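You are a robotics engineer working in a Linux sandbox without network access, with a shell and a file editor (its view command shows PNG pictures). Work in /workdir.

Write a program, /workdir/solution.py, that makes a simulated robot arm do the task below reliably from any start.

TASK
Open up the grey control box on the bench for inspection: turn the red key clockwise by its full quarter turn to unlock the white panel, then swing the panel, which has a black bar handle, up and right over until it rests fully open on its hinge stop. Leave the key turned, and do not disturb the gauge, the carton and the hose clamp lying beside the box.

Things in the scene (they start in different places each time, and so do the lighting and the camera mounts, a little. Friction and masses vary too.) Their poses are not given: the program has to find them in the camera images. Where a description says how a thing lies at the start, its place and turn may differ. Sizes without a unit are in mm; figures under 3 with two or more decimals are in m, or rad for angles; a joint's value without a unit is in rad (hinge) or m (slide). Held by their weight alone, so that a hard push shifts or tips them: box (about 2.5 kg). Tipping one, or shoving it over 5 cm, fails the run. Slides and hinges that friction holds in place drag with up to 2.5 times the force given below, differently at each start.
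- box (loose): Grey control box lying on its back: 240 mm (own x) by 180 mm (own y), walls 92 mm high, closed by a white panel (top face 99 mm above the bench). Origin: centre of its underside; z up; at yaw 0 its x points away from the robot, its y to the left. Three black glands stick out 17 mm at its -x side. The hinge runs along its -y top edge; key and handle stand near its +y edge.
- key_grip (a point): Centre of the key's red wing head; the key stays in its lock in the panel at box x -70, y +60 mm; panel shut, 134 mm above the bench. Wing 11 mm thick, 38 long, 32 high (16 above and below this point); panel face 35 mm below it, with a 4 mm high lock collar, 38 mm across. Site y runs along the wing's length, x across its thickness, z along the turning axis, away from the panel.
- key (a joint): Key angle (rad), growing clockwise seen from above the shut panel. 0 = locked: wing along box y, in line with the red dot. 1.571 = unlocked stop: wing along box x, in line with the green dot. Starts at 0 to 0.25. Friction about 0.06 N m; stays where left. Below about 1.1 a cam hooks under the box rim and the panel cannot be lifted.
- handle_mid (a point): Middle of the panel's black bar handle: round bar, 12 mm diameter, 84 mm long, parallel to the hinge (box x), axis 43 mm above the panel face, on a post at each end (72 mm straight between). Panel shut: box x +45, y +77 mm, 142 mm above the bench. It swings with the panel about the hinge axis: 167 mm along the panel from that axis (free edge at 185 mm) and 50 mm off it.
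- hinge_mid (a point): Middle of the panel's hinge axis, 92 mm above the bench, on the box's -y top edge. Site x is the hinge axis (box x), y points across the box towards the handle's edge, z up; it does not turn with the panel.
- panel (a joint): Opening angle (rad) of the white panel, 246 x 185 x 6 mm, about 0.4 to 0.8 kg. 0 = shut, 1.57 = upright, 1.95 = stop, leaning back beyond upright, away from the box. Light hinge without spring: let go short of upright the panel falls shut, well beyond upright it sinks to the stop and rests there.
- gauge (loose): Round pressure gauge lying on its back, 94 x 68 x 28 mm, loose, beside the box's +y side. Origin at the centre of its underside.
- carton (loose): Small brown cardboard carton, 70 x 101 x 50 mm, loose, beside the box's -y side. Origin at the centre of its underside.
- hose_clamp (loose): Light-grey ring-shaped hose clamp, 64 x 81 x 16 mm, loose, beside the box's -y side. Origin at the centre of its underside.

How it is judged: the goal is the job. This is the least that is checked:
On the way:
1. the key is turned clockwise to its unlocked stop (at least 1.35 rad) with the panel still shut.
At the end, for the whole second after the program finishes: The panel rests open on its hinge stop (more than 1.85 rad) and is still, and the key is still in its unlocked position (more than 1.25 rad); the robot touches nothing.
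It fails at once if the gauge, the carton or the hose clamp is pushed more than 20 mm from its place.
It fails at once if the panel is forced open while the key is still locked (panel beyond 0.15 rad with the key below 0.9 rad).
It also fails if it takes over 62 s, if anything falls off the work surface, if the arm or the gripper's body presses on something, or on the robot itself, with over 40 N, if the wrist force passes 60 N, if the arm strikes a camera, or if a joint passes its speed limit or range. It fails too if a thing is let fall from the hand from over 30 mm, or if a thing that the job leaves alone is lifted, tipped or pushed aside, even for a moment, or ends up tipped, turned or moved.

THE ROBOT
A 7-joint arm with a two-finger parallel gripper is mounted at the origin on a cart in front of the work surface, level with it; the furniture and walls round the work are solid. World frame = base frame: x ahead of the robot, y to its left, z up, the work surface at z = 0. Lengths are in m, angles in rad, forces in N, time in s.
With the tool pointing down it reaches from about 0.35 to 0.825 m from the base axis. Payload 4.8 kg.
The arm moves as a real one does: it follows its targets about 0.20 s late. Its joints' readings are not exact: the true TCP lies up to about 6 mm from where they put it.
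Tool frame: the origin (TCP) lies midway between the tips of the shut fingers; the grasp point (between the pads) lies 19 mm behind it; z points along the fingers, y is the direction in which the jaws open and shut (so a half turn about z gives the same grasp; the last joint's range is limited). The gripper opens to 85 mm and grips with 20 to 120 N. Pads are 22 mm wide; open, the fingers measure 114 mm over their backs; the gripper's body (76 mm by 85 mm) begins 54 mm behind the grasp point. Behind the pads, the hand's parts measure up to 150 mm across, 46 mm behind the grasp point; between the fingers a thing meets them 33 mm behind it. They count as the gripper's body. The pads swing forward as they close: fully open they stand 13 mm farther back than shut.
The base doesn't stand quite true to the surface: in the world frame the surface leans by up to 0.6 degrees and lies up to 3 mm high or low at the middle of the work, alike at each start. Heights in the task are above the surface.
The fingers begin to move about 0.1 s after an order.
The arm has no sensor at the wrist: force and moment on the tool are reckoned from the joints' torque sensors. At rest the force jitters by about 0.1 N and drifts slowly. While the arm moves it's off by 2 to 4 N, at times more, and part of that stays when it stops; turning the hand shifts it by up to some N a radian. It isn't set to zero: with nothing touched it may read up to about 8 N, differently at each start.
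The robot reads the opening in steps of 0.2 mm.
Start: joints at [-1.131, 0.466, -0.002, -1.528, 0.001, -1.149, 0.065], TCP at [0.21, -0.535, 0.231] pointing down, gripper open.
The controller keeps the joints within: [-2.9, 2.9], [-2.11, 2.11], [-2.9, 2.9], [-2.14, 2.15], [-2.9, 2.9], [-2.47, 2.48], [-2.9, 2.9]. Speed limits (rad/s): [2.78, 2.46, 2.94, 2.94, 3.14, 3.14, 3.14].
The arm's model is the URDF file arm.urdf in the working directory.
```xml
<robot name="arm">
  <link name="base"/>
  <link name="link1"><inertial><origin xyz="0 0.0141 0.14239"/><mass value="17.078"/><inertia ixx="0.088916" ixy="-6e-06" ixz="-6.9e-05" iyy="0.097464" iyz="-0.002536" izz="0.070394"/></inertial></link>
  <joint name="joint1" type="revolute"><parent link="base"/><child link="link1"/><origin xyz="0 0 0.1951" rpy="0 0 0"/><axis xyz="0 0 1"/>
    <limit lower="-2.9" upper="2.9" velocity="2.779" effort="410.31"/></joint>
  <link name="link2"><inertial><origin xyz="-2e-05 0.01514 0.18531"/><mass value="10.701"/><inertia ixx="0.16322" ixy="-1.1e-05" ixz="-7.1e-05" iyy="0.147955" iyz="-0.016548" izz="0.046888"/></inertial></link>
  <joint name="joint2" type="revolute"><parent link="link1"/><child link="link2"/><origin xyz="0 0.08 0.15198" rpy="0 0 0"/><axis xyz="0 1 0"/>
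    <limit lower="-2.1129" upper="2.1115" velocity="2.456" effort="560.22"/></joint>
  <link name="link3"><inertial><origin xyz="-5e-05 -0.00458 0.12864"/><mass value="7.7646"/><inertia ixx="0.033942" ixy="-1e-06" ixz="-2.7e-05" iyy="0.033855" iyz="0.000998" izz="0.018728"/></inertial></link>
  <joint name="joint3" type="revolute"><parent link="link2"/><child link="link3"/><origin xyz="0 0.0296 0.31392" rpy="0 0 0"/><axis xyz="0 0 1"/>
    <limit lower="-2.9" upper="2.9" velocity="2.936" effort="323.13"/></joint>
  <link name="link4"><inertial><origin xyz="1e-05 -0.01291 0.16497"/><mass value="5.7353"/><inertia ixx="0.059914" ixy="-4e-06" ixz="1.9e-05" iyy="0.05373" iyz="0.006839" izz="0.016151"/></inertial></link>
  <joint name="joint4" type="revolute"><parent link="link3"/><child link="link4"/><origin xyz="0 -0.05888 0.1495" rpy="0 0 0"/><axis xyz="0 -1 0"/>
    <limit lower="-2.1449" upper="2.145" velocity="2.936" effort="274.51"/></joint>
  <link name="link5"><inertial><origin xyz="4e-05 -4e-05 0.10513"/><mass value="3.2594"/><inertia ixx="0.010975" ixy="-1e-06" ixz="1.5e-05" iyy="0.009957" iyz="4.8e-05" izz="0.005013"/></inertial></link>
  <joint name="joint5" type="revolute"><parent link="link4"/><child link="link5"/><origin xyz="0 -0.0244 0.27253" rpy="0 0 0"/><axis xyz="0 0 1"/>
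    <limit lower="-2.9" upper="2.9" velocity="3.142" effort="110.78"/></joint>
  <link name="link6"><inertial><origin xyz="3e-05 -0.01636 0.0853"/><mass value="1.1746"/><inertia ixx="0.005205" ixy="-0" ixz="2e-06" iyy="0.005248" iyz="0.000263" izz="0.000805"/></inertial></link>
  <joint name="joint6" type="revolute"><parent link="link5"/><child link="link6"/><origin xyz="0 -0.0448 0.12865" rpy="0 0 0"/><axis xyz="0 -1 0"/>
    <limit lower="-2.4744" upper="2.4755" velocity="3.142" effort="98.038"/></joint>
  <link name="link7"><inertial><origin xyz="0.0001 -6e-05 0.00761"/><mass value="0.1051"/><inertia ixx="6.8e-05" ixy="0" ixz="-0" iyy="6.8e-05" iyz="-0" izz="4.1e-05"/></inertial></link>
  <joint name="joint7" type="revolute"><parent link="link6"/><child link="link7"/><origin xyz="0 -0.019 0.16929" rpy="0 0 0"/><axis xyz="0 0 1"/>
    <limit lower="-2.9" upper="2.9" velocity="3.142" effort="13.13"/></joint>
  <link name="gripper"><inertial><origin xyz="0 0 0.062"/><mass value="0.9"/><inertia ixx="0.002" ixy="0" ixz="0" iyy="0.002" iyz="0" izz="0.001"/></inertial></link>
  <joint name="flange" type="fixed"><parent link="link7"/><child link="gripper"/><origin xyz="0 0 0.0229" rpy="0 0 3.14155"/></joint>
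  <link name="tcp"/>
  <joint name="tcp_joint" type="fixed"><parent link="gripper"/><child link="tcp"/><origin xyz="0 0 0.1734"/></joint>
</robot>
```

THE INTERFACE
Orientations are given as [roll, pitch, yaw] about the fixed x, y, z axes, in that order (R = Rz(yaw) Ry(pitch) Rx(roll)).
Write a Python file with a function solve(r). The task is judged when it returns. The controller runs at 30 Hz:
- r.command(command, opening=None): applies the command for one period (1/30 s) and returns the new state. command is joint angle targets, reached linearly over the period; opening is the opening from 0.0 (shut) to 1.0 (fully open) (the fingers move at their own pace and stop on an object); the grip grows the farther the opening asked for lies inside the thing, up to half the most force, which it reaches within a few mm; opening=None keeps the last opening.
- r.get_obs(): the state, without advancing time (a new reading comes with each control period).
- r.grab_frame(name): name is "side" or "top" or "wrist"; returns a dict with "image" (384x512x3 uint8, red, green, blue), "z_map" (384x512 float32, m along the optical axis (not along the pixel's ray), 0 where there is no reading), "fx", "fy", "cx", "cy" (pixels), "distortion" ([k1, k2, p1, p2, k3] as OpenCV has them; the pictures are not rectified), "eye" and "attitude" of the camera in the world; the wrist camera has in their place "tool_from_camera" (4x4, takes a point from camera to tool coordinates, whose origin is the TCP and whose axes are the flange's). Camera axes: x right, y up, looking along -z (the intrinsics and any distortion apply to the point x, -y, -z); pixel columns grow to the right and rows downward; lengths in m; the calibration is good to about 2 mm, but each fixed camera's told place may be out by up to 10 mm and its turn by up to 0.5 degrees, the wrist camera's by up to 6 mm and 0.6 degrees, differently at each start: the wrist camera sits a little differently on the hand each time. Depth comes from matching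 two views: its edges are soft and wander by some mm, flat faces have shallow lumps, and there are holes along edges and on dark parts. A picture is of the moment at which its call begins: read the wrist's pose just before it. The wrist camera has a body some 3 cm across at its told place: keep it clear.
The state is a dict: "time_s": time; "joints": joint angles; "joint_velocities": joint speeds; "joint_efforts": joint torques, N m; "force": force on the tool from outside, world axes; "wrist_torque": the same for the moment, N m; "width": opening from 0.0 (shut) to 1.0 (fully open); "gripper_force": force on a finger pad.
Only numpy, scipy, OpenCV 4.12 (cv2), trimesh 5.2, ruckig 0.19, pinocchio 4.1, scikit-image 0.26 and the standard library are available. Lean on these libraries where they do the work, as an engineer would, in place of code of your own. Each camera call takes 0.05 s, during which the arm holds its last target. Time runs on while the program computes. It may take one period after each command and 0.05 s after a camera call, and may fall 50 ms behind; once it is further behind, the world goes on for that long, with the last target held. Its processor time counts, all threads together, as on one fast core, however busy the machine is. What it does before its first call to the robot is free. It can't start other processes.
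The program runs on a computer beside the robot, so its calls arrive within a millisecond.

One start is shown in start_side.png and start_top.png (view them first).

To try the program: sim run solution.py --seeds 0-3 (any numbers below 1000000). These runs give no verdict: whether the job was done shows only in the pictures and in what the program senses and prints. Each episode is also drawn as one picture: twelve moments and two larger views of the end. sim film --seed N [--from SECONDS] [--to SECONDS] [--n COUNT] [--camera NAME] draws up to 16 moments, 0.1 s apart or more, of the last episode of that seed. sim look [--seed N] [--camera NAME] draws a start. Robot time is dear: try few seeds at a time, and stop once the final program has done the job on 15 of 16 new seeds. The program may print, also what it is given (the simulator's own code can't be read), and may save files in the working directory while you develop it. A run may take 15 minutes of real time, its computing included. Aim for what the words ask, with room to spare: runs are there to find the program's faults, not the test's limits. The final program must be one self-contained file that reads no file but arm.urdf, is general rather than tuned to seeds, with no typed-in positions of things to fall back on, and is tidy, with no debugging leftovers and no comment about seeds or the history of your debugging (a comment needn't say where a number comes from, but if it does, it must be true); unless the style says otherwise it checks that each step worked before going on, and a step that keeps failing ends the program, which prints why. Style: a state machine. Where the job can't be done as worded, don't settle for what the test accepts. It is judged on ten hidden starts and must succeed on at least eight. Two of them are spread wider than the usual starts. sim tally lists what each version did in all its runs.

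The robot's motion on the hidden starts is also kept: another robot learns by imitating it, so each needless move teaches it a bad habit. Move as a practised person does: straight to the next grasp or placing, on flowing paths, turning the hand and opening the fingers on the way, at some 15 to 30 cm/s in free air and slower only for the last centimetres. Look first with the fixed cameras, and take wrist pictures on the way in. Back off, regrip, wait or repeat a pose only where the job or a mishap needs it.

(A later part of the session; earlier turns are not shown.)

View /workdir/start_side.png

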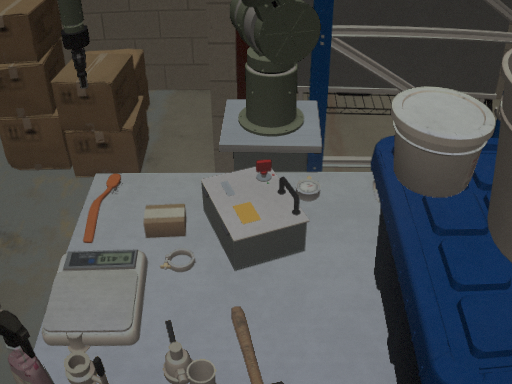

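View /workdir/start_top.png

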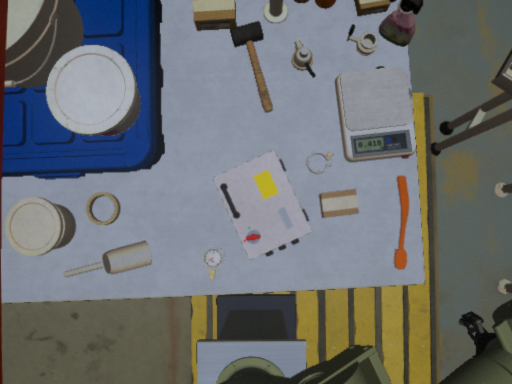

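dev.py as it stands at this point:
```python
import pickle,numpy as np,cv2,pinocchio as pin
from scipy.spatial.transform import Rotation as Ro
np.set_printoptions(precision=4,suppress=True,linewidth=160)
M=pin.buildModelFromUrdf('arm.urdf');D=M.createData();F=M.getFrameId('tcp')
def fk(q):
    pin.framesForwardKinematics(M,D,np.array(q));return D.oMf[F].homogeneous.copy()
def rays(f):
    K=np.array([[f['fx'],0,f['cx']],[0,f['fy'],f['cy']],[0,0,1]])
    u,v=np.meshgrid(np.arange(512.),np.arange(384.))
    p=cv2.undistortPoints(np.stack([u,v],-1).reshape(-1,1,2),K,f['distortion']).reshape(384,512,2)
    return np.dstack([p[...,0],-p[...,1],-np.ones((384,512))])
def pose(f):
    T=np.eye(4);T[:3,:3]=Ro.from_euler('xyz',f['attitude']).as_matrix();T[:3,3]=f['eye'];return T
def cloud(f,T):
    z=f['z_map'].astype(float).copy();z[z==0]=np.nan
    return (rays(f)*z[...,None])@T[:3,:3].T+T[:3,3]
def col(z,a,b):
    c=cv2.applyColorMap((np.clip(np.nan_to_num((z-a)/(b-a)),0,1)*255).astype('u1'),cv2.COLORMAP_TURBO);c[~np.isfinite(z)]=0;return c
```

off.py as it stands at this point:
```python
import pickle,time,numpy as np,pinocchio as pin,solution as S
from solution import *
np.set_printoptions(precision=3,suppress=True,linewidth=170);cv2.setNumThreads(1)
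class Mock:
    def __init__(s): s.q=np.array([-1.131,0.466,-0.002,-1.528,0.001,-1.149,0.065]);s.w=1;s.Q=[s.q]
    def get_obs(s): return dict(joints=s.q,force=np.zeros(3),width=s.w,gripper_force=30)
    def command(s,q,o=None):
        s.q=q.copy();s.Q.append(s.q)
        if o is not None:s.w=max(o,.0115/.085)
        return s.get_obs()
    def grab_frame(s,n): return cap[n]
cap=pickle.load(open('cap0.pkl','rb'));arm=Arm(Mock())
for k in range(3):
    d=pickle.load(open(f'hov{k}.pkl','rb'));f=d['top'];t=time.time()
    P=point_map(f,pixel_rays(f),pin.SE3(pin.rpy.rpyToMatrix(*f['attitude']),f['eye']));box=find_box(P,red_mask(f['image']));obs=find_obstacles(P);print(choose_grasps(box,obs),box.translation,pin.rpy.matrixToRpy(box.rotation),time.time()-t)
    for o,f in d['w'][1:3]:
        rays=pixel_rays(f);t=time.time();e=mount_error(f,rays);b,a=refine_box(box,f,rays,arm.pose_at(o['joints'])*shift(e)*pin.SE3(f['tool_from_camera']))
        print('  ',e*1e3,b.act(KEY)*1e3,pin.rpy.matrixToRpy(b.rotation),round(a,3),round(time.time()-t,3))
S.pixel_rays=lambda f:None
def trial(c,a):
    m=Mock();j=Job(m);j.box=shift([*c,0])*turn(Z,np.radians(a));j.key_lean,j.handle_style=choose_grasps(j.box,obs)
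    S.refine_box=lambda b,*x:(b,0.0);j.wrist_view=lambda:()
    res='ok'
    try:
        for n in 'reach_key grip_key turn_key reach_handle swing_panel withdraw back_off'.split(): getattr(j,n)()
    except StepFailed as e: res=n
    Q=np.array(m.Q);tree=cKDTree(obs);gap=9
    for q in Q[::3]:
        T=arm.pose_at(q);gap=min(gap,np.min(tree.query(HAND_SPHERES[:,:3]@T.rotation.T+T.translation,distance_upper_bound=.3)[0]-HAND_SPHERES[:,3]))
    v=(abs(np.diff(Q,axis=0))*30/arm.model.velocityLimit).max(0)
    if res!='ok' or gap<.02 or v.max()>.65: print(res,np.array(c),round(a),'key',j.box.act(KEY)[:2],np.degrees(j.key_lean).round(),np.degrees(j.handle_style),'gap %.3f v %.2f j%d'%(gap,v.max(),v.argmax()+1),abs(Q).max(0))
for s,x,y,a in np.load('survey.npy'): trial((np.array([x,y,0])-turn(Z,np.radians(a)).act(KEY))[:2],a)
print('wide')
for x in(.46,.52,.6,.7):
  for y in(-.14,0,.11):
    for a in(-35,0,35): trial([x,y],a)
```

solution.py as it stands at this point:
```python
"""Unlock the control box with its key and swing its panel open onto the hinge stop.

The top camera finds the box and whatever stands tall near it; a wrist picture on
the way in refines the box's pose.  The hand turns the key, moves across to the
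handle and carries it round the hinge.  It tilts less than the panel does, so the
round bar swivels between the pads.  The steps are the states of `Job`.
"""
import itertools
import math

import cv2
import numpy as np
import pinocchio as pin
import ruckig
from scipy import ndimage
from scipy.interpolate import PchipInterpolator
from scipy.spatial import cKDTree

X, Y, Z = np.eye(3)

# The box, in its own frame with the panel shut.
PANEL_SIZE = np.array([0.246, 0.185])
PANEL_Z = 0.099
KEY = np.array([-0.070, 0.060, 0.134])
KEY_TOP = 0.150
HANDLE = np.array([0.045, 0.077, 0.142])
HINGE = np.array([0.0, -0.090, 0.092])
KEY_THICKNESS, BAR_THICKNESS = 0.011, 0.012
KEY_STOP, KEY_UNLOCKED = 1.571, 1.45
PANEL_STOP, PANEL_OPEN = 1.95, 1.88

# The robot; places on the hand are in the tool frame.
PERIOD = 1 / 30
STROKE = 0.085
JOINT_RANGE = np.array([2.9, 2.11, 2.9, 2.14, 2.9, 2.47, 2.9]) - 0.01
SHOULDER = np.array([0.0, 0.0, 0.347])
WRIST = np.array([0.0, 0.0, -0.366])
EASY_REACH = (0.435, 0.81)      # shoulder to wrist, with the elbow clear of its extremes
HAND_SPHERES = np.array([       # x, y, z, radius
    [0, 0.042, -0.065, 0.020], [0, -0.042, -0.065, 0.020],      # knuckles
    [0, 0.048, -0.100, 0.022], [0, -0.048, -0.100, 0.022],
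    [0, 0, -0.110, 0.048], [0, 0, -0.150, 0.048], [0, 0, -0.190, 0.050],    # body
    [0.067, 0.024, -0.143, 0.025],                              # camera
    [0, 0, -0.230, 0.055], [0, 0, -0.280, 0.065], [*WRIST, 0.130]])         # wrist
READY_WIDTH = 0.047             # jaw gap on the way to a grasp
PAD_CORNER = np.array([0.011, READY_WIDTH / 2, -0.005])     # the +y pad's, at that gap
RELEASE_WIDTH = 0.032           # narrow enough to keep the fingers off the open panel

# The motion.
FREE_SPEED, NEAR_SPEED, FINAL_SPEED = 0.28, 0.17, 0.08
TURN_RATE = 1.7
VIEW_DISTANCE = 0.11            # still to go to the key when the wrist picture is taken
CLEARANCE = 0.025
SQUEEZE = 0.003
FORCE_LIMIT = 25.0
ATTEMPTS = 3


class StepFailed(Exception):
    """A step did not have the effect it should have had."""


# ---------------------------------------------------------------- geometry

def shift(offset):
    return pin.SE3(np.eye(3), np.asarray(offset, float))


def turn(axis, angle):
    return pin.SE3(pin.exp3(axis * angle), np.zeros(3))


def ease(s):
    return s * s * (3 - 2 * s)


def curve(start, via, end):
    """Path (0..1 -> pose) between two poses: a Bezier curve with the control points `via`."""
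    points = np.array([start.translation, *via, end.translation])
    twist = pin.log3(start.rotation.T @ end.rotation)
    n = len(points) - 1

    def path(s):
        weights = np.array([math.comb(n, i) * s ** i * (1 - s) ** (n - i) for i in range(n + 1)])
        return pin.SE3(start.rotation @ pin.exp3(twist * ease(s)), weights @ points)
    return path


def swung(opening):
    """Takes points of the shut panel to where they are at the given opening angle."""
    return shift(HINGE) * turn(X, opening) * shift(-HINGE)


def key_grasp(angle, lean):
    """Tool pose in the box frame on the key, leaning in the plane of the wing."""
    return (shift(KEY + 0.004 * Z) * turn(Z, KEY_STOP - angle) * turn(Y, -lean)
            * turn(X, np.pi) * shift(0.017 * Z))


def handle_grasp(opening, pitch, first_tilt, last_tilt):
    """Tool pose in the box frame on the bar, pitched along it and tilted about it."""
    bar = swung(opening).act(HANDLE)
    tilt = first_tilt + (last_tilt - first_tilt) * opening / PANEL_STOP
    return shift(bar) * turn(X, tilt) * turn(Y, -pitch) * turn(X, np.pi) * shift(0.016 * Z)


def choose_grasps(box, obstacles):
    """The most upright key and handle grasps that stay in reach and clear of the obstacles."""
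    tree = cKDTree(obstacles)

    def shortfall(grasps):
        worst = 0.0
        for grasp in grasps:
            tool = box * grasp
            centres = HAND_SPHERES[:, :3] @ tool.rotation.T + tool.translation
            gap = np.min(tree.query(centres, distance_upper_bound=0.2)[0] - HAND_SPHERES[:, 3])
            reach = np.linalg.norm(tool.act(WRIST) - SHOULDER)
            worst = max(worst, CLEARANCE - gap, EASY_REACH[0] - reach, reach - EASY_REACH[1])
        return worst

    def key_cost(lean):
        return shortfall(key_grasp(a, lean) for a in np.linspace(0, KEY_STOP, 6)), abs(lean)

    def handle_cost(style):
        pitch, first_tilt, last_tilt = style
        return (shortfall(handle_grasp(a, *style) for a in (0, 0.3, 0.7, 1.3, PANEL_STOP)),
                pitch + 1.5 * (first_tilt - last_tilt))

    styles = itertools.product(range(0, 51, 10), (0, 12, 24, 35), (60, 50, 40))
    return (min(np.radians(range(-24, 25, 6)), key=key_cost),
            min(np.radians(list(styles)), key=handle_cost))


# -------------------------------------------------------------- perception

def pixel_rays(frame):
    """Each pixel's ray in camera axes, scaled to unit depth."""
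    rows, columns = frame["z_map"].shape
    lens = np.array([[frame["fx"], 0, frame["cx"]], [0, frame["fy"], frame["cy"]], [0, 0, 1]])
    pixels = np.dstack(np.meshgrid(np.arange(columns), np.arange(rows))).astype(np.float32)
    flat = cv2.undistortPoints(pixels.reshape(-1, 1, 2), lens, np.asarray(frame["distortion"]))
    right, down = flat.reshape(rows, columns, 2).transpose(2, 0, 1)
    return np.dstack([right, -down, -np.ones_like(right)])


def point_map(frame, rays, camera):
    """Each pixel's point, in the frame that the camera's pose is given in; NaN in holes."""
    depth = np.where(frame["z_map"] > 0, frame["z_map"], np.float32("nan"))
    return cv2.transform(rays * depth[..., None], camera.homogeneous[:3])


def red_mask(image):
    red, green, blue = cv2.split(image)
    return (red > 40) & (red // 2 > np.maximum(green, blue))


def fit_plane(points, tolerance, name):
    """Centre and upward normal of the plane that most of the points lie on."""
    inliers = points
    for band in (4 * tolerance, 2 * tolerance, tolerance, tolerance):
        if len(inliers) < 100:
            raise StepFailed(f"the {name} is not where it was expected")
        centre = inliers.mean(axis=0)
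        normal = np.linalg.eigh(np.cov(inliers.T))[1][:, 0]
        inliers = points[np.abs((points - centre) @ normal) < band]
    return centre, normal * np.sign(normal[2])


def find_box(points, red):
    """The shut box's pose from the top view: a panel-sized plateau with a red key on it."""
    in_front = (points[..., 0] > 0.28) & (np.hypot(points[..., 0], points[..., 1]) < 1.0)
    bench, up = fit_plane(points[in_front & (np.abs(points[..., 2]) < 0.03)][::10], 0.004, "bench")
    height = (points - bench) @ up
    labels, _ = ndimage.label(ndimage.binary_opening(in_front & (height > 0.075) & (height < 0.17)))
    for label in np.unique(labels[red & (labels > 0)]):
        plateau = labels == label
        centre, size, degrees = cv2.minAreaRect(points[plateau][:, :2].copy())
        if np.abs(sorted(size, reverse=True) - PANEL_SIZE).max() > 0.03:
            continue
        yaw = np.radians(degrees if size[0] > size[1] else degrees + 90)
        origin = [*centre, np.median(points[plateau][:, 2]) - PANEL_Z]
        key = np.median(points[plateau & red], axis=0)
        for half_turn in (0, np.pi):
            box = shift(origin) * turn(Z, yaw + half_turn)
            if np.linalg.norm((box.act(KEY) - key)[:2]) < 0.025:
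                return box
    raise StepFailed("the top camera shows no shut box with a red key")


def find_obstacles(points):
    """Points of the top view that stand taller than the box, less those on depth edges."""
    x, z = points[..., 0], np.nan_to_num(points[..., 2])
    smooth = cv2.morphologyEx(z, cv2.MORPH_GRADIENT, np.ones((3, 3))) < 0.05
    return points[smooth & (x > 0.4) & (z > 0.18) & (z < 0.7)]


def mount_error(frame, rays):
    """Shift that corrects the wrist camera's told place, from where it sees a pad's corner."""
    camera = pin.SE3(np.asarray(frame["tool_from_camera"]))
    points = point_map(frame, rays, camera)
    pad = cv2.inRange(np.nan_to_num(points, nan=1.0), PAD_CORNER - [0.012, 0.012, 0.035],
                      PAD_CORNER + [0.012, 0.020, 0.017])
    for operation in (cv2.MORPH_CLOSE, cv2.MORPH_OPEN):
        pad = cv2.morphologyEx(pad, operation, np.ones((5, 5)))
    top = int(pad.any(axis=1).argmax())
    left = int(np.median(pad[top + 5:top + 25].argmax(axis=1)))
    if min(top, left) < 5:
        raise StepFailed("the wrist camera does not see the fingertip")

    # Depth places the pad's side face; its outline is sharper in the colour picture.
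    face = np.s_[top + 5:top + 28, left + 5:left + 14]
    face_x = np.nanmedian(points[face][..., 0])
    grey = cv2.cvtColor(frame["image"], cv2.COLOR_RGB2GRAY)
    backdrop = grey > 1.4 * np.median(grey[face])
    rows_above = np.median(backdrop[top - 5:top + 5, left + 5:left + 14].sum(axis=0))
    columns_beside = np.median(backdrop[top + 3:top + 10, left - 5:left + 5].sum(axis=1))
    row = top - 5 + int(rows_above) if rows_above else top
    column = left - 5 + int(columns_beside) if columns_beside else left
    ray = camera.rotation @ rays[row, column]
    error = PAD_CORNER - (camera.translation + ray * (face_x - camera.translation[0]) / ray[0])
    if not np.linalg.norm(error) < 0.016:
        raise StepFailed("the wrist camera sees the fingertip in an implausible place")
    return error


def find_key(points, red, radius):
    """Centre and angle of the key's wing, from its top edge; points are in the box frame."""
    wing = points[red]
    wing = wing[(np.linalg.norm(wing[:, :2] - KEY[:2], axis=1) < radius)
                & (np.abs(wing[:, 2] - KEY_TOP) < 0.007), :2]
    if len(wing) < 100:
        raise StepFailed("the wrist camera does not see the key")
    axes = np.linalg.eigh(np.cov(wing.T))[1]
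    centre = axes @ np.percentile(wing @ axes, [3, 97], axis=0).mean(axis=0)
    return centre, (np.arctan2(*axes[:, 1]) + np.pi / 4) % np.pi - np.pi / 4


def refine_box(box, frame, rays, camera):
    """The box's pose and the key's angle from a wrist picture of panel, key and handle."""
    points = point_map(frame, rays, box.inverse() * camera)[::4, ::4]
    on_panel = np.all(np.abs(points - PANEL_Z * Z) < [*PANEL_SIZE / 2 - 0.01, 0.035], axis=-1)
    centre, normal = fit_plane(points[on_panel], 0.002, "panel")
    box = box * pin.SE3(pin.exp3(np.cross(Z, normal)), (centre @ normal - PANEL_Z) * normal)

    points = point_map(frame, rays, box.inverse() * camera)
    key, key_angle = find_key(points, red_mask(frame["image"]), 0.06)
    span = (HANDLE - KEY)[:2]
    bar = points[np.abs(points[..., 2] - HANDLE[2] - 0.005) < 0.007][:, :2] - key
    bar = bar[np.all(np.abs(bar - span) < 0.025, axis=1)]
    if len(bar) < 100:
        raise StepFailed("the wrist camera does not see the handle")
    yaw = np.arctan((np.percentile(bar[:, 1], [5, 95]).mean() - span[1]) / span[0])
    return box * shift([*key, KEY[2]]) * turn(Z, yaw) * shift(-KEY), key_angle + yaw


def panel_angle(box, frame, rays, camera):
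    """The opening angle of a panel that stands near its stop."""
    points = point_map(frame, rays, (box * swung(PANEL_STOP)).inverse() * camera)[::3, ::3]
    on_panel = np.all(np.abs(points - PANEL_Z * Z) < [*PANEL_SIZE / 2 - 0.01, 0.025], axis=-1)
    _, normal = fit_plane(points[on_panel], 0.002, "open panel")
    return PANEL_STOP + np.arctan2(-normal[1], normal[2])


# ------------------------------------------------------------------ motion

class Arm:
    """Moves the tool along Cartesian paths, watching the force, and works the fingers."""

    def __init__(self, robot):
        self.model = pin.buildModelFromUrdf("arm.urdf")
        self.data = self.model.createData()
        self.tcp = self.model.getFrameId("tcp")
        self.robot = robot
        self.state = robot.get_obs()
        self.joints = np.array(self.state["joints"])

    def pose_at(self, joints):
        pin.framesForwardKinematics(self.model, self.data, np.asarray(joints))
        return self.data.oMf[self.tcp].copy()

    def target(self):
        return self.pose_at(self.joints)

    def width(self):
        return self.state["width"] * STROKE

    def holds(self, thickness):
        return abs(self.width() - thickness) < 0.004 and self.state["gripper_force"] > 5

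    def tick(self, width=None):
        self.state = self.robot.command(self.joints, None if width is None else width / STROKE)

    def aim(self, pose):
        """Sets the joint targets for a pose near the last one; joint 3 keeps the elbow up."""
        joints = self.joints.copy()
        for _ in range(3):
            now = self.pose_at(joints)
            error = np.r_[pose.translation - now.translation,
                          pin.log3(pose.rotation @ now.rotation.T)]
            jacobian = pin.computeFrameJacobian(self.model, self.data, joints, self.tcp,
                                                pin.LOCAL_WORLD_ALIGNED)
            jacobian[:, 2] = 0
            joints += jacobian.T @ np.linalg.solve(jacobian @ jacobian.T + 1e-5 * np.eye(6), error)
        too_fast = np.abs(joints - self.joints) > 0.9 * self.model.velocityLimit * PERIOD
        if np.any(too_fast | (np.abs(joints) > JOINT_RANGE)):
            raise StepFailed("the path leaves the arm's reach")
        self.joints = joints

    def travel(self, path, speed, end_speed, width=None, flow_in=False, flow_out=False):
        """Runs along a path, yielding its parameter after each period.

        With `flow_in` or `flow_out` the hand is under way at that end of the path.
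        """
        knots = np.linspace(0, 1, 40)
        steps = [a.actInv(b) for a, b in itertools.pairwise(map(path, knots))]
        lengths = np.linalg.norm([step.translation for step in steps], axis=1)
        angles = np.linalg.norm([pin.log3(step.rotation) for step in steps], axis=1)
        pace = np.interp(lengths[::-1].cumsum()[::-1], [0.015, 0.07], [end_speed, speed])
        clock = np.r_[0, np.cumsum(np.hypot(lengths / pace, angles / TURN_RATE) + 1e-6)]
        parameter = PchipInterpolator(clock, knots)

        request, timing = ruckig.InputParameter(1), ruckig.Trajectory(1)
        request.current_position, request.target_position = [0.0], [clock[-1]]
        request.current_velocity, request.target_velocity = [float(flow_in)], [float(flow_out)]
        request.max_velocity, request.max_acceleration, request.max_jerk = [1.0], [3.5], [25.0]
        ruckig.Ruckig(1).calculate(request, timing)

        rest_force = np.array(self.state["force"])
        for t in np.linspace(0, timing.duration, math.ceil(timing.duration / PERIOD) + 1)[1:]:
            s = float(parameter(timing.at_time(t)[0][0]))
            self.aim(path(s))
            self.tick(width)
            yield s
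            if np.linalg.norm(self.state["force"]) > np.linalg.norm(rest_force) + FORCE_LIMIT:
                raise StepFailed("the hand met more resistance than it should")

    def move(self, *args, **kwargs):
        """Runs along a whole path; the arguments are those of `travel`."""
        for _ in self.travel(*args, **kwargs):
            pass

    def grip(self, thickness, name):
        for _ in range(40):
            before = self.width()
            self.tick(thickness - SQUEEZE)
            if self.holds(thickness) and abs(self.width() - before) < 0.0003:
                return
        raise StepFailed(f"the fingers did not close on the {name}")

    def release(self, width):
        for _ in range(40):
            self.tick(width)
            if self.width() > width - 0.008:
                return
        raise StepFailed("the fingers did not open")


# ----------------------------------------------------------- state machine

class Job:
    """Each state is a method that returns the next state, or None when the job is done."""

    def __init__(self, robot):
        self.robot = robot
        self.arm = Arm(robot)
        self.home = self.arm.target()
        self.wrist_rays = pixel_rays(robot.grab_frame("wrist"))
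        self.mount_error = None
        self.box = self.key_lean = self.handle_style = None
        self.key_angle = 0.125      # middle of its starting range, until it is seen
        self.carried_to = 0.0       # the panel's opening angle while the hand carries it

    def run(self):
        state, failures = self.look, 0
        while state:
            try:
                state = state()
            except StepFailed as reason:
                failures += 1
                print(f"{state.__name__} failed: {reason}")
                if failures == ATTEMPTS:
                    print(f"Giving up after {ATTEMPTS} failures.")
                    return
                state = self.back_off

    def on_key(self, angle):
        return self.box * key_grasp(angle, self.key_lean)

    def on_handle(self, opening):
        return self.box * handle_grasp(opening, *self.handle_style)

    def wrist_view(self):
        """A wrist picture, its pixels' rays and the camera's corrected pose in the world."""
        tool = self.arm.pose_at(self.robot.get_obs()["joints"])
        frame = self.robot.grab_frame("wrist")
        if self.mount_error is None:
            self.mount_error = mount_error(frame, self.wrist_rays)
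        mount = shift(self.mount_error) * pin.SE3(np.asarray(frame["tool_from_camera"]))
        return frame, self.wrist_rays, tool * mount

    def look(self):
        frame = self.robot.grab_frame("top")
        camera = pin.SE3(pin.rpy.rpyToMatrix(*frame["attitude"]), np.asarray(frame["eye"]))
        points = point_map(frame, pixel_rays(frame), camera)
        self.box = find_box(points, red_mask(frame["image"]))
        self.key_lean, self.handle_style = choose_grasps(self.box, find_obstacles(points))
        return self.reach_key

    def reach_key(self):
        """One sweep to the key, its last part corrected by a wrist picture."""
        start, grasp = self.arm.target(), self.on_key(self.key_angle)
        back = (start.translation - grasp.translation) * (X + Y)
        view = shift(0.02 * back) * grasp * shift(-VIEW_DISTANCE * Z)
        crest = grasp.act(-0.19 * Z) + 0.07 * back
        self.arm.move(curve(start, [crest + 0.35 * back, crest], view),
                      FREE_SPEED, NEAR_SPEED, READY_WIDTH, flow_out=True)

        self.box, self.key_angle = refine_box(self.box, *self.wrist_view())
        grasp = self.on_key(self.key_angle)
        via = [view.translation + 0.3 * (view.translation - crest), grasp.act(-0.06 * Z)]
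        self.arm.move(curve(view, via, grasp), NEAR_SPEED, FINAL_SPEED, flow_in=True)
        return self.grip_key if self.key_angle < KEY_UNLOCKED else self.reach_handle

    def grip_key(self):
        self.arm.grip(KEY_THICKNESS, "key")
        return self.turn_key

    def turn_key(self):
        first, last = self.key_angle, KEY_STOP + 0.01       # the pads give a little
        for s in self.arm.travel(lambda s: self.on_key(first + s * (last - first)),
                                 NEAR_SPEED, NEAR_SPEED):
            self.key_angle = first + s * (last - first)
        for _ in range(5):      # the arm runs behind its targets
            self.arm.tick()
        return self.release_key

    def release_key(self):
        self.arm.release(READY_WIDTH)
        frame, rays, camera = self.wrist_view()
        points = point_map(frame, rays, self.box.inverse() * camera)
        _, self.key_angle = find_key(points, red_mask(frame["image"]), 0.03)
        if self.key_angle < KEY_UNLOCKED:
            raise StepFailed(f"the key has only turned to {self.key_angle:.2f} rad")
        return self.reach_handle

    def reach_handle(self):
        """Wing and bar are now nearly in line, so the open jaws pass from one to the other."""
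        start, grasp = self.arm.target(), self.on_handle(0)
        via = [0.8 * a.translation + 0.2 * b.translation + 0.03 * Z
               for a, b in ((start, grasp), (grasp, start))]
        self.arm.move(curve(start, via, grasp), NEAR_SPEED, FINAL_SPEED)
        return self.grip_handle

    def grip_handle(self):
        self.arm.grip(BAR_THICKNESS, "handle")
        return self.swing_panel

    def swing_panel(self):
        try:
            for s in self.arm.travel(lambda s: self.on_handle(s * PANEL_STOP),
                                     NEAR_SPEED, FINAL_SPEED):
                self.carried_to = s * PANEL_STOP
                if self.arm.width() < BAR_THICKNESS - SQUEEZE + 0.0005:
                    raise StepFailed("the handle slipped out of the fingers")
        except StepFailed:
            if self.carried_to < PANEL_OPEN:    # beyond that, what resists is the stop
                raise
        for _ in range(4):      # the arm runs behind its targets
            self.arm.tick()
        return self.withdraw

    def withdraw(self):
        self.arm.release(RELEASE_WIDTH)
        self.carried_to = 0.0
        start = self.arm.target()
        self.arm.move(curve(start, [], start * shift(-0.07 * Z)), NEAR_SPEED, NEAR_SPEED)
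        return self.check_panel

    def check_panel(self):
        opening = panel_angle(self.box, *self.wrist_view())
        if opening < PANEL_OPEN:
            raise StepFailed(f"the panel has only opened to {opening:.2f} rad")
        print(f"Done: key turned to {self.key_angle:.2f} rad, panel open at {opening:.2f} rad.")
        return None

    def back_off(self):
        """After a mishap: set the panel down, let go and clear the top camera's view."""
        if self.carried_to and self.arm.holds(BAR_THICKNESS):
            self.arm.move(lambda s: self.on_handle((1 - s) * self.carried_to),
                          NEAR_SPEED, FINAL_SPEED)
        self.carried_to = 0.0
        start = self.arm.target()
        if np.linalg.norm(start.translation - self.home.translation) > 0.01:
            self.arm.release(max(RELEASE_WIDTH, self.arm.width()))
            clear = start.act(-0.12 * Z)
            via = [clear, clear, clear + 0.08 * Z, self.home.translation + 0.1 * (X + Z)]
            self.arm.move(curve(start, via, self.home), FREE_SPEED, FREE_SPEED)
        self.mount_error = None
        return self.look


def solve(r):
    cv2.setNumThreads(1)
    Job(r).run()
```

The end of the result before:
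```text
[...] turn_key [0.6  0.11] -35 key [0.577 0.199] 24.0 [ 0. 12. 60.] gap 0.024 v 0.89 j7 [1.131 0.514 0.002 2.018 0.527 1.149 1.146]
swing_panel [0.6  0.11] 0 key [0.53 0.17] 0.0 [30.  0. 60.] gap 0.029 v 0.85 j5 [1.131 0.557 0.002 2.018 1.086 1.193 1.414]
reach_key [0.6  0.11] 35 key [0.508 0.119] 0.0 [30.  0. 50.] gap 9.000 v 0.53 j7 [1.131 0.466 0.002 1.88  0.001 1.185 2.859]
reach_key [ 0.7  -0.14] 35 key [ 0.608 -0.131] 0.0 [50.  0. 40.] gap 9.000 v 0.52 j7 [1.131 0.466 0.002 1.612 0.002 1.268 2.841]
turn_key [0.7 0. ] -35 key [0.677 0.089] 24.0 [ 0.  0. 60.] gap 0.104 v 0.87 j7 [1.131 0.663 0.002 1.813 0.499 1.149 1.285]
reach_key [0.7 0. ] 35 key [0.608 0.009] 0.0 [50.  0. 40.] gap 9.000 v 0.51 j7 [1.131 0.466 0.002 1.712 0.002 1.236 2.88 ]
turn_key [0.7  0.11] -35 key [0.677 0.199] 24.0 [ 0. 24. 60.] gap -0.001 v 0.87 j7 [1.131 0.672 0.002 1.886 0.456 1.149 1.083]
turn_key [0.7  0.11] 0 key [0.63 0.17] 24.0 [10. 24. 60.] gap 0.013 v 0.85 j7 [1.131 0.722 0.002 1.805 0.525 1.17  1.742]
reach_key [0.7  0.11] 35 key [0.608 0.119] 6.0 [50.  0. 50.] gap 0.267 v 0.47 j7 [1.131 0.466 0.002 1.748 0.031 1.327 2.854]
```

```bash
cd /workdir; python - <<'E'
s=open('solution.py').read()
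def rep(a,b):
    global s
    assert s.count(a)==1,a
    s=s.replace(a,b)
rep('''    twist = pin.log3(start.rotation.T @ end.rotation)
    n = len(points) - 1
''','''    first, last = (pin.rpy.matrixToRpy(pose.rotation @ DOWN) for pose in (start, end))
    n = len(points) - 1
''')
rep('''        return pin.SE3(start.rotation @ pin.exp3(twist * ease(s)), weights @ points)''',
'''        attitude = pin.rpy.rpyToMatrix(first + (last - first) * s * s * (3 - 2 * s))
        return pin.SE3(attitude @ DOWN, weights @ points)''')
rep('''def ease(s):
    return s * s * (3 - 2 * s)


''','')
rep('X, Y, Z = np.eye(3)\n','X, Y, Z = np.eye(3)\nDOWN = np.diag([1.0, -1.0, -1.0])       # the tool pointing down\n')
a=s.index('    def aim(');b=s.index('    def travel(')
s=s[:a]+'''    def joint_path(self, poses):
        """Joints for a chain of close poses that begins at the present target."""
        chain = [self.joints]
        for pose in poses[1:]:
            joints = chain[-1].copy()
            for _ in range(10):
                now = self.pose_at(joints)
                error = np.concatenate([pose.translation - now.translation,
                                        pin.log3(pose.rotation @ now.rotation.T)])
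                if np.abs(error).max() < 1e-5:
                    break
                jacobian = pin.computeFrameJacobian(self.model, self.data, joints, self.tcp,
                                                    pin.LOCAL_WORLD_ALIGNED)
                joints += MOBILITY * np.linalg.lstsq(jacobian * MOBILITY, error, rcond=None)[0]
            if np.abs(error).max() > 1e-3 or np.any(np.abs(joints) > JOINT_RANGE):
                raise StepFailed("the path leaves the arm's reach")
            chain.append(joints)
        return np.array(chain)

'''+s[b:]
a=s.index('        knots = np.linspace(0, 1, 40)');b=s.index('        request, timing')
s=s[:a]+'''        knots = np.linspace(0, 1, 50)
        poses = [path(s) for s in knots]
        chain = self.joint_path(poses)
        steps = [a.actInv(b) for a, b in itertools.pairwise(poses)]
        lengths = np.linalg.norm([step.translation for step in steps], axis=1)
        angles = np.linalg.norm([pin.log3(step.rotation) for step in steps], axis=1)
        pace = np.interp(lengths[::-1].cumsum()[::-1], [0.015, 0.07], [end_speed, speed])
        durations = np.linalg.norm([lengths / pace, angles / TURN_RATE,
                                    *np.diff(chain, axis=0).T / JOINT_RATE], ord=6, axis=0)
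        clock = np.r_[0, np.cumsum(durations + 1e-6)]
        parameter, joints = PchipInterpolator(clock, knots), CubicSpline(knots, chain)

'''+s[b:]
rep('self.aim(path(s))','self.joints = joints(s)')
rep('import PchipInterpolator','import CubicSpline, PchipInterpolator')
rep('TURN_RATE = 1.7\n','TURN_RATE, JOINT_RATE = 1.8, 1.7\n')
rep('SHOULDER = np','MOBILITY = np.array([1, 1, 0.3, 1, 1, 1, 1])    # sparing joint 3 keeps the elbow up\nSHOULDER = np')
rep('self.home.translation + 0.1 * (X + Z)','self.home.translation + 0.2 * X + 0.1 * Z')
open('solution.py','w').write(s)
s=open('off.py').read()
rep("gap=9\n","gap=9;eg=9;ez=9\n")
rep("    v=(abs","        E=arm.data.oMi[4].translation;W=arm.data.oMi[6].translation;ez=min(ez,E[2],W[2]);eg=min(eg,tree.query([E,(E+W)/2],distance_upper_bound=.3)[0].min())\n    v=(abs")
rep("if res!='ok' or gap<.02 or v.max()>.65: print(res,","if res!='ok' or gap<.02 or v.max()>.65 or eg<.17 or ez<.3 or abs(Q[:,5]).max()>2.15 or abs(Q[:,2]).max()>.4 or abs(Q[:,[4,6]]).max()>2.4: print(res,'eg %.2f ez %.2f'%(eg,ez),")
rep("withdraw back_off'.split(): getattr(j,n)()","withdraw back_off'.split():\n            N=len(m.Q);getattr(j,n)()")
rep("Q=np.array(m.Q);","Q=np.array(m.Q[:N]+m.Q[N-1:N]);")
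open('off.py','w').write(s)
E
python off.py | tail -n +10
```

```text
ok eg 9.00 ez 0.36 [0.68  0.039] 28 key [0.59  0.059] 0.0 [50.  0. 60.] gap 0.076 v 0.51 j7 [1.131 1.115 0.254 1.981 1.957 1.565 2.472]
ok eg 9.00 ez 0.42 [0.517 0.002] 7 key [0.44  0.053] 0.0 [ 0.  0. 60.] gap 0.082 v 0.49 j7 [1.131 1.192 0.13  2.048 0.731 2.199 1.441]
ok eg 9.00 ez 0.42 [0.512 0.068] 15 key [0.429 0.108] 0.0 [ 0.  0. 60.] gap 0.049 v 0.49 j7 [1.131 1.205 0.14  2.052 0.728 2.213 1.448]
back_off eg 9.00 ez 0.41 [0.516 0.043] 21 key [0.43  0.074] 0.0 [10.  0. 60.] gap 0.089 v 0.49 j7 [1.131 1.229 0.142 2.069 0.776 2.187 1.634]
back_off eg 9.00 ez 0.42 [0.527 0.025] 10 key [0.448 0.072] 0.0 [ 0.  0. 60.] gap 0.060 v 0.49 j7 [1.131 1.253 0.143 2.023 0.756 2.252 1.458]
back_off eg 9.00 ez 0.42 [ 0.519 -0.1  ] -3 key [ 0.453 -0.036] 0.0 [ 0.  0. 60.] gap 0.160 v 0.49 j7 [1.131 1.271 0.132 2.016 0.774 2.267 1.469]
back_off eg 9.00 ez 0.42 [0.514 0.009] 10 key [0.435 0.056] 0.0 [ 0.  0. 60.] gap 0.080 v 0.49 j7 [1.131 1.26  0.14  2.061 0.748 2.276 1.494]
ok eg 9.00 ez 0.42 [0.517 0.051] 10 key [0.437 0.098] 0.0 [ 0.  0. 60.] gap 0.050 v 0.49 j7 [1.131 1.153 0.131 2.038 0.722 2.152 1.399]
wide
reach_key eg 9.00 ez 0.60 [ 0.46 -0.14] 0 key [ 0.39 -0.08] 0.0 [10.  0. 60.] gap 9.000 v 0.00 j1 [1.131 0.466 0.002 1.528 0.001 1.149 0.065]
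reach_key eg 9.00 ez 0.60 [ 0.46 -0.14] 35 key [ 0.368 -0.131] 0.0 [30. 24. 40.] gap 9.000 v 0.00 j1 [1.131 0.466 0.002 1.528 0.001 1.149 0.065]
reach_key eg 9.00 ez 0.60 [0.46 0.  ] 0 key [0.39 0.06] -18.0 [ 0.  0. 60.] gap 9.000 v 0.00 j1 [1.131 0.466 0.002 1.528 0.001 1.149 0.065]
reach_key eg 9.00 ez 0.60 [0.46 0.  ] 35 key [0.368 0.009] 0.0 [20. 24. 60.] gap 9.000 v 0.00 j1 [1.131 0.466 0.002 1.528 0.001 1.149 0.065]
reach_key eg 9.00 ez 0.60 [0.46 0.11] 35 key [0.368 0.119] 0.0 [10.  0. 60.] gap 9.000 v 0.00 j1 [1.131 0.466 0.002 1.528 0.001 1.149 0.065]
ok eg 0.28 ez 0.41 [0.6  0.11] -35 key [0.577 0.199] 24.0 [ 0. 12. 60.] gap 0.011 v 0.54 j7 [1.131 0.76  0.265 2.058 1.158 1.443 1.535]
ok eg 9.00 ez 0.38 [ 0.7  -0.14] 0 key [ 0.63 -0.08] 0.0 [40.  0. 60.] gap 0.197 v 0.49 j7 [1.131 1.034 0.469 1.852 0.81  1.425 1.577]
swing_panel eg 9.00 ez 0.38 [ 0.7  -0.14] 35 key [ 0.608 -0.131] 0.0 [50.  0. 40.] gap 0.251 v 0.49 j7 [1.131 0.656 0.154 1.764 1.286 1.267 2.266]
ok eg 0.21 ez 0.42 [0.7 0. ] -35 key [0.677 0.089] 24.0 [ 0.  0. 60.] gap -0.002 v 0.53 j7 [1.131 1.037 0.193 1.857 1.081 1.523 1.276]
ok eg 0.26 ez 0.42 [0.7  0.11] -35 key [0.677 0.199] 24.0 [ 0. 24. 60.] gap -0.048 v 0.53 j7 [1.131 0.853 0.156 1.913 1.15  1.357 1.424]
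ok eg 0.26 ez 0.42 [0.7  0.11] 0 key [0.63 0.17] 24.0 [10. 24. 60.] gap 0.013 v 0.53 j7 [1.131 1.111 0.153 1.875 0.951 1.8   1.681]
```

```bash
cd /workdir; python - <<'E'
s=open('solution.py').read()
def rep(a,b):
    global s
    assert s.count(a)==1,a
    s=s.replace(a,b)
rep("                pitch + 1.5 * (first_tilt - last_tilt))","                abs(pitch - EASY_PITCH) + 1.5 * (first_tilt - last_tilt))")
rep("HAND_SPHERES = np","EASY_PITCH = 0.35               # on the handle; keeps the hand from folding back on the forearm\nHAND_SPHERES = np")
rep("The most upright key and handle grasps","The easiest key and handle grasps")
open('solution.py','w').write(s)
E
python off.py | tail -n +10
cat > plot.py <<'E'
from dev import *
import sys
d=pickle.load(open(f'log{sys.argv[1]}.pkl','rb'));B=d['box'];Bi=np.linalg.inv(B);pp=None
for i,(t,q,s) in enumerate(d['log']):
    p=(Bi@fk(s['joints']))[:3,3];v=0 if pp is None else np.linalg.norm(p-pp)/(s['time_s']-tp);pp=p;tp=s['time_s']
    if i%(8 if t=='reach_key' else 3)==0 and (len(sys.argv)<3 or t in sys.argv[2:]): print('%5.2f %-12s'%(tp,t),(p*1e3).round(),'v%.2f'%v,'F',(B[:3,:3].T@s['force']).round(1),'M',(B[:3,:3].T@s['wrist_torque']).round(2),'w %.1f g %.0f'%(s['width']*85,s['gripper_force']))
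E
cat solution.py tail.py > t.py; sim run t.py --seeds 5; python plot.py 0
```

```text
ok eg 9.00 ez 0.36 [0.68  0.039] 28 key [0.59  0.059] 0.0 [50.  0. 60.] gap 0.076 v 0.51 j7 [1.131 1.115 0.254 1.981 1.957 1.565 2.472]
wide
reach_key eg 9.00 ez 0.60 [ 0.46 -0.14] 0 key [ 0.39 -0.08] 0.0 [10.  0. 60.] gap 9.000 v 0.00 j1 [1.131 0.466 0.002 1.528 0.001 1.149 0.065]
reach_key eg 9.00 ez 0.60 [ 0.46 -0.14] 35 key [ 0.368 -0.131] 0.0 [30. 24. 40.] gap 9.000 v 0.00 j1 [1.131 0.466 0.002 1.528 0.001 1.149 0.065]
reach_key eg 9.00 ez 0.60 [0.46 0.  ] 0 key [0.39 0.06] -18.0 [10.  0. 60.] gap 9.000 v 0.00 j1 [1.131 0.466 0.002 1.528 0.001 1.149 0.065]
reach_key eg 9.00 ez 0.60 [0.46 0.  ] 35 key [0.368 0.009] 0.0 [20. 24. 60.] gap 9.000 v 0.00 j1 [1.131 0.466 0.002 1.528 0.001 1.149 0.065]
reach_key eg 9.00 ez 0.60 [0.46 0.11] 35 key [0.368 0.119] 0.0 [10.  0. 60.] gap 9.000 v 0.00 j1 [1.131 0.466 0.002 1.528 0.001 1.149 0.065]
ok eg 0.28 ez 0.41 [0.6  0.11] -35 key [0.577 0.199] 24.0 [ 0. 12. 60.] gap 0.011 v 0.54 j7 [1.131 0.76  0.265 2.058 1.158 1.443 1.535]
ok eg 9.00 ez 0.38 [ 0.7  -0.14] 0 key [ 0.63 -0.08] 0.0 [40.  0. 60.] gap 0.197 v 0.49 j7 [1.131 1.034 0.469 1.852 0.81  1.425 1.577]
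swing_panel eg 9.00 ez 0.38 [ 0.7  -0.14] 35 key [ 0.608 -0.131] 0.0 [50.  0. 40.] gap 0.251 v 0.49 j7 [1.131 0.656 0.154 1.764 1.286 1.267 2.266]
ok eg 0.28 ez 0.41 [0.7 0. ] -35 key [0.677 0.089] 24.0 [20. 12. 60.] gap 0.013 v 0.53 j7 [1.131 0.777 0.193 1.857 1.351 1.182 1.276]
ok eg 0.29 ez 0.40 [0.7  0.11] -35 key [0.677 0.199] 24.0 [20. 24. 60.] gap -0.048 v 0.53 j7 [1.131 0.766 0.156 1.997 1.498 1.149 1.424]
ok eg 0.29 ez 0.41 [0.7  0.11] 0 key [0.63 0.17] 24.0 [20. 24. 60.] gap 0.013 v 0.53 j7 [1.131 0.963 0.153 1.875 1.029 1.568 1.681]
seed 5: stopped at 10.13 s: the force at the wrist passed 60 N (10.13 s)
  peaks (forces smoothed over 0.04 s; joint_speed as a share of its limit): {'wrist_N': 61.36, 'joint_speed': 0.48}
  printed:
    swing_panel failed: the hand met more resistance than it should
seed 5 drawn, picture: /workdir/pics/film_5_5.png
1 run
Traceback (most recent call last):
  File "/workdir/plot.py", line 3, in <module>
    d=pickle.load(open(f'log{sys.argv[1]}.pkl','rb'));B=d['box'];Bi=np.linalg.inv(B);pp=None
                  ~~~~^^^^^^^^^^^^^^^^^^^^^^^^^^^^^^
FileNotFoundError: [Errno 2] No such file or directory: 'log0.pkl'
```

```bash
cd /workdir; sim film --seed 5 --from 4 --to 10.1 --n 16 --camera side; sim film --seed 5 --from 4 --to 10.1 --n 16 --camera wrist
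```

View /workdir/pics/film_5_5.png

```text
picture: /workdir/pics/part_0_5.png
picture: /workdir/pics/part_1_5.png
```

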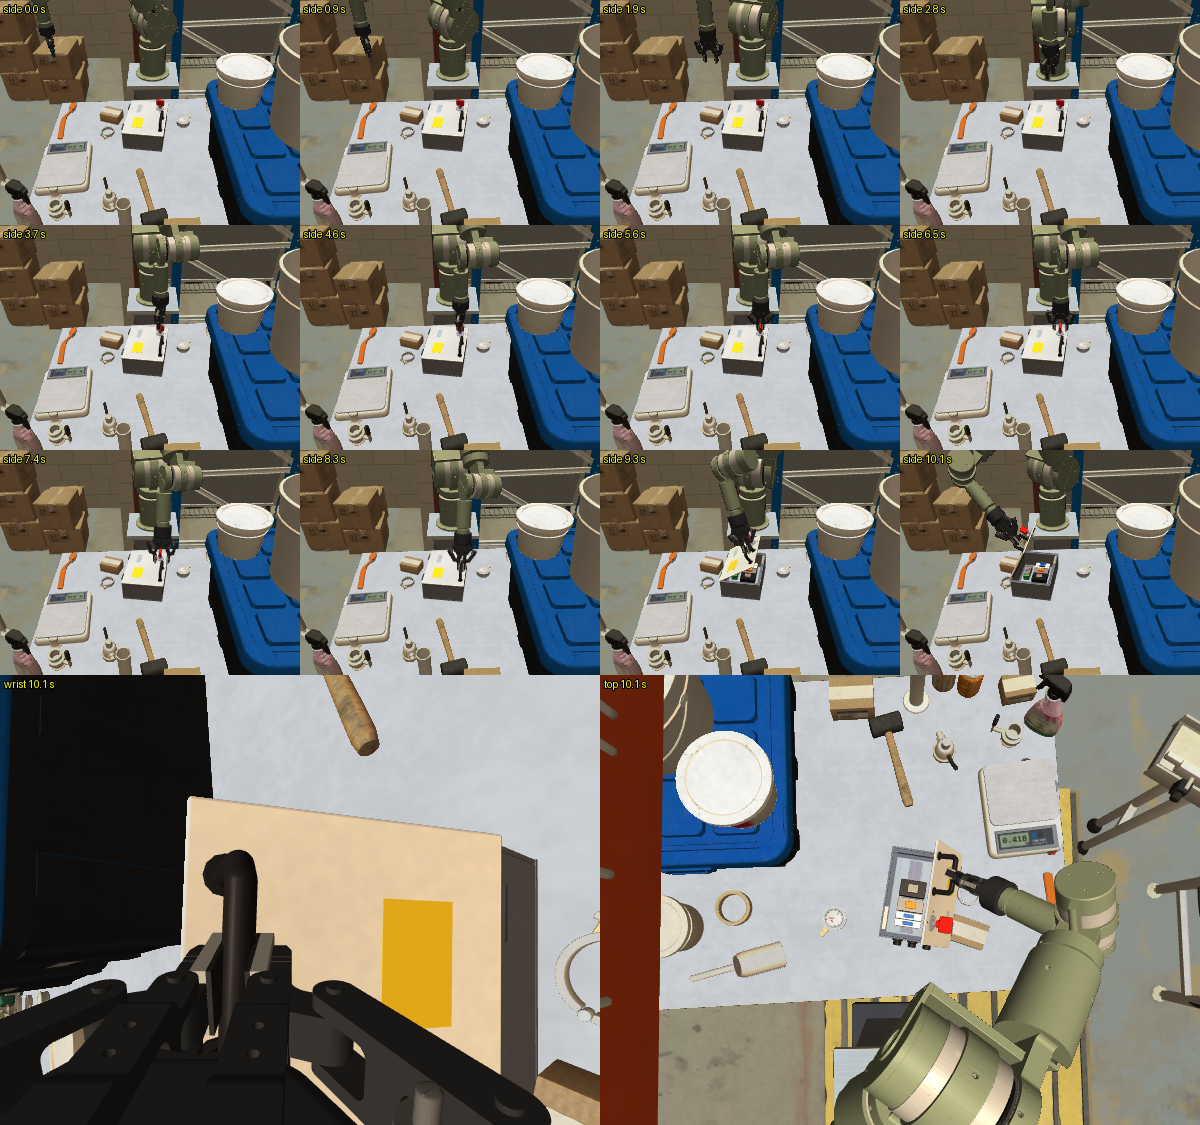

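View /workdir/pics/part_1_5.png

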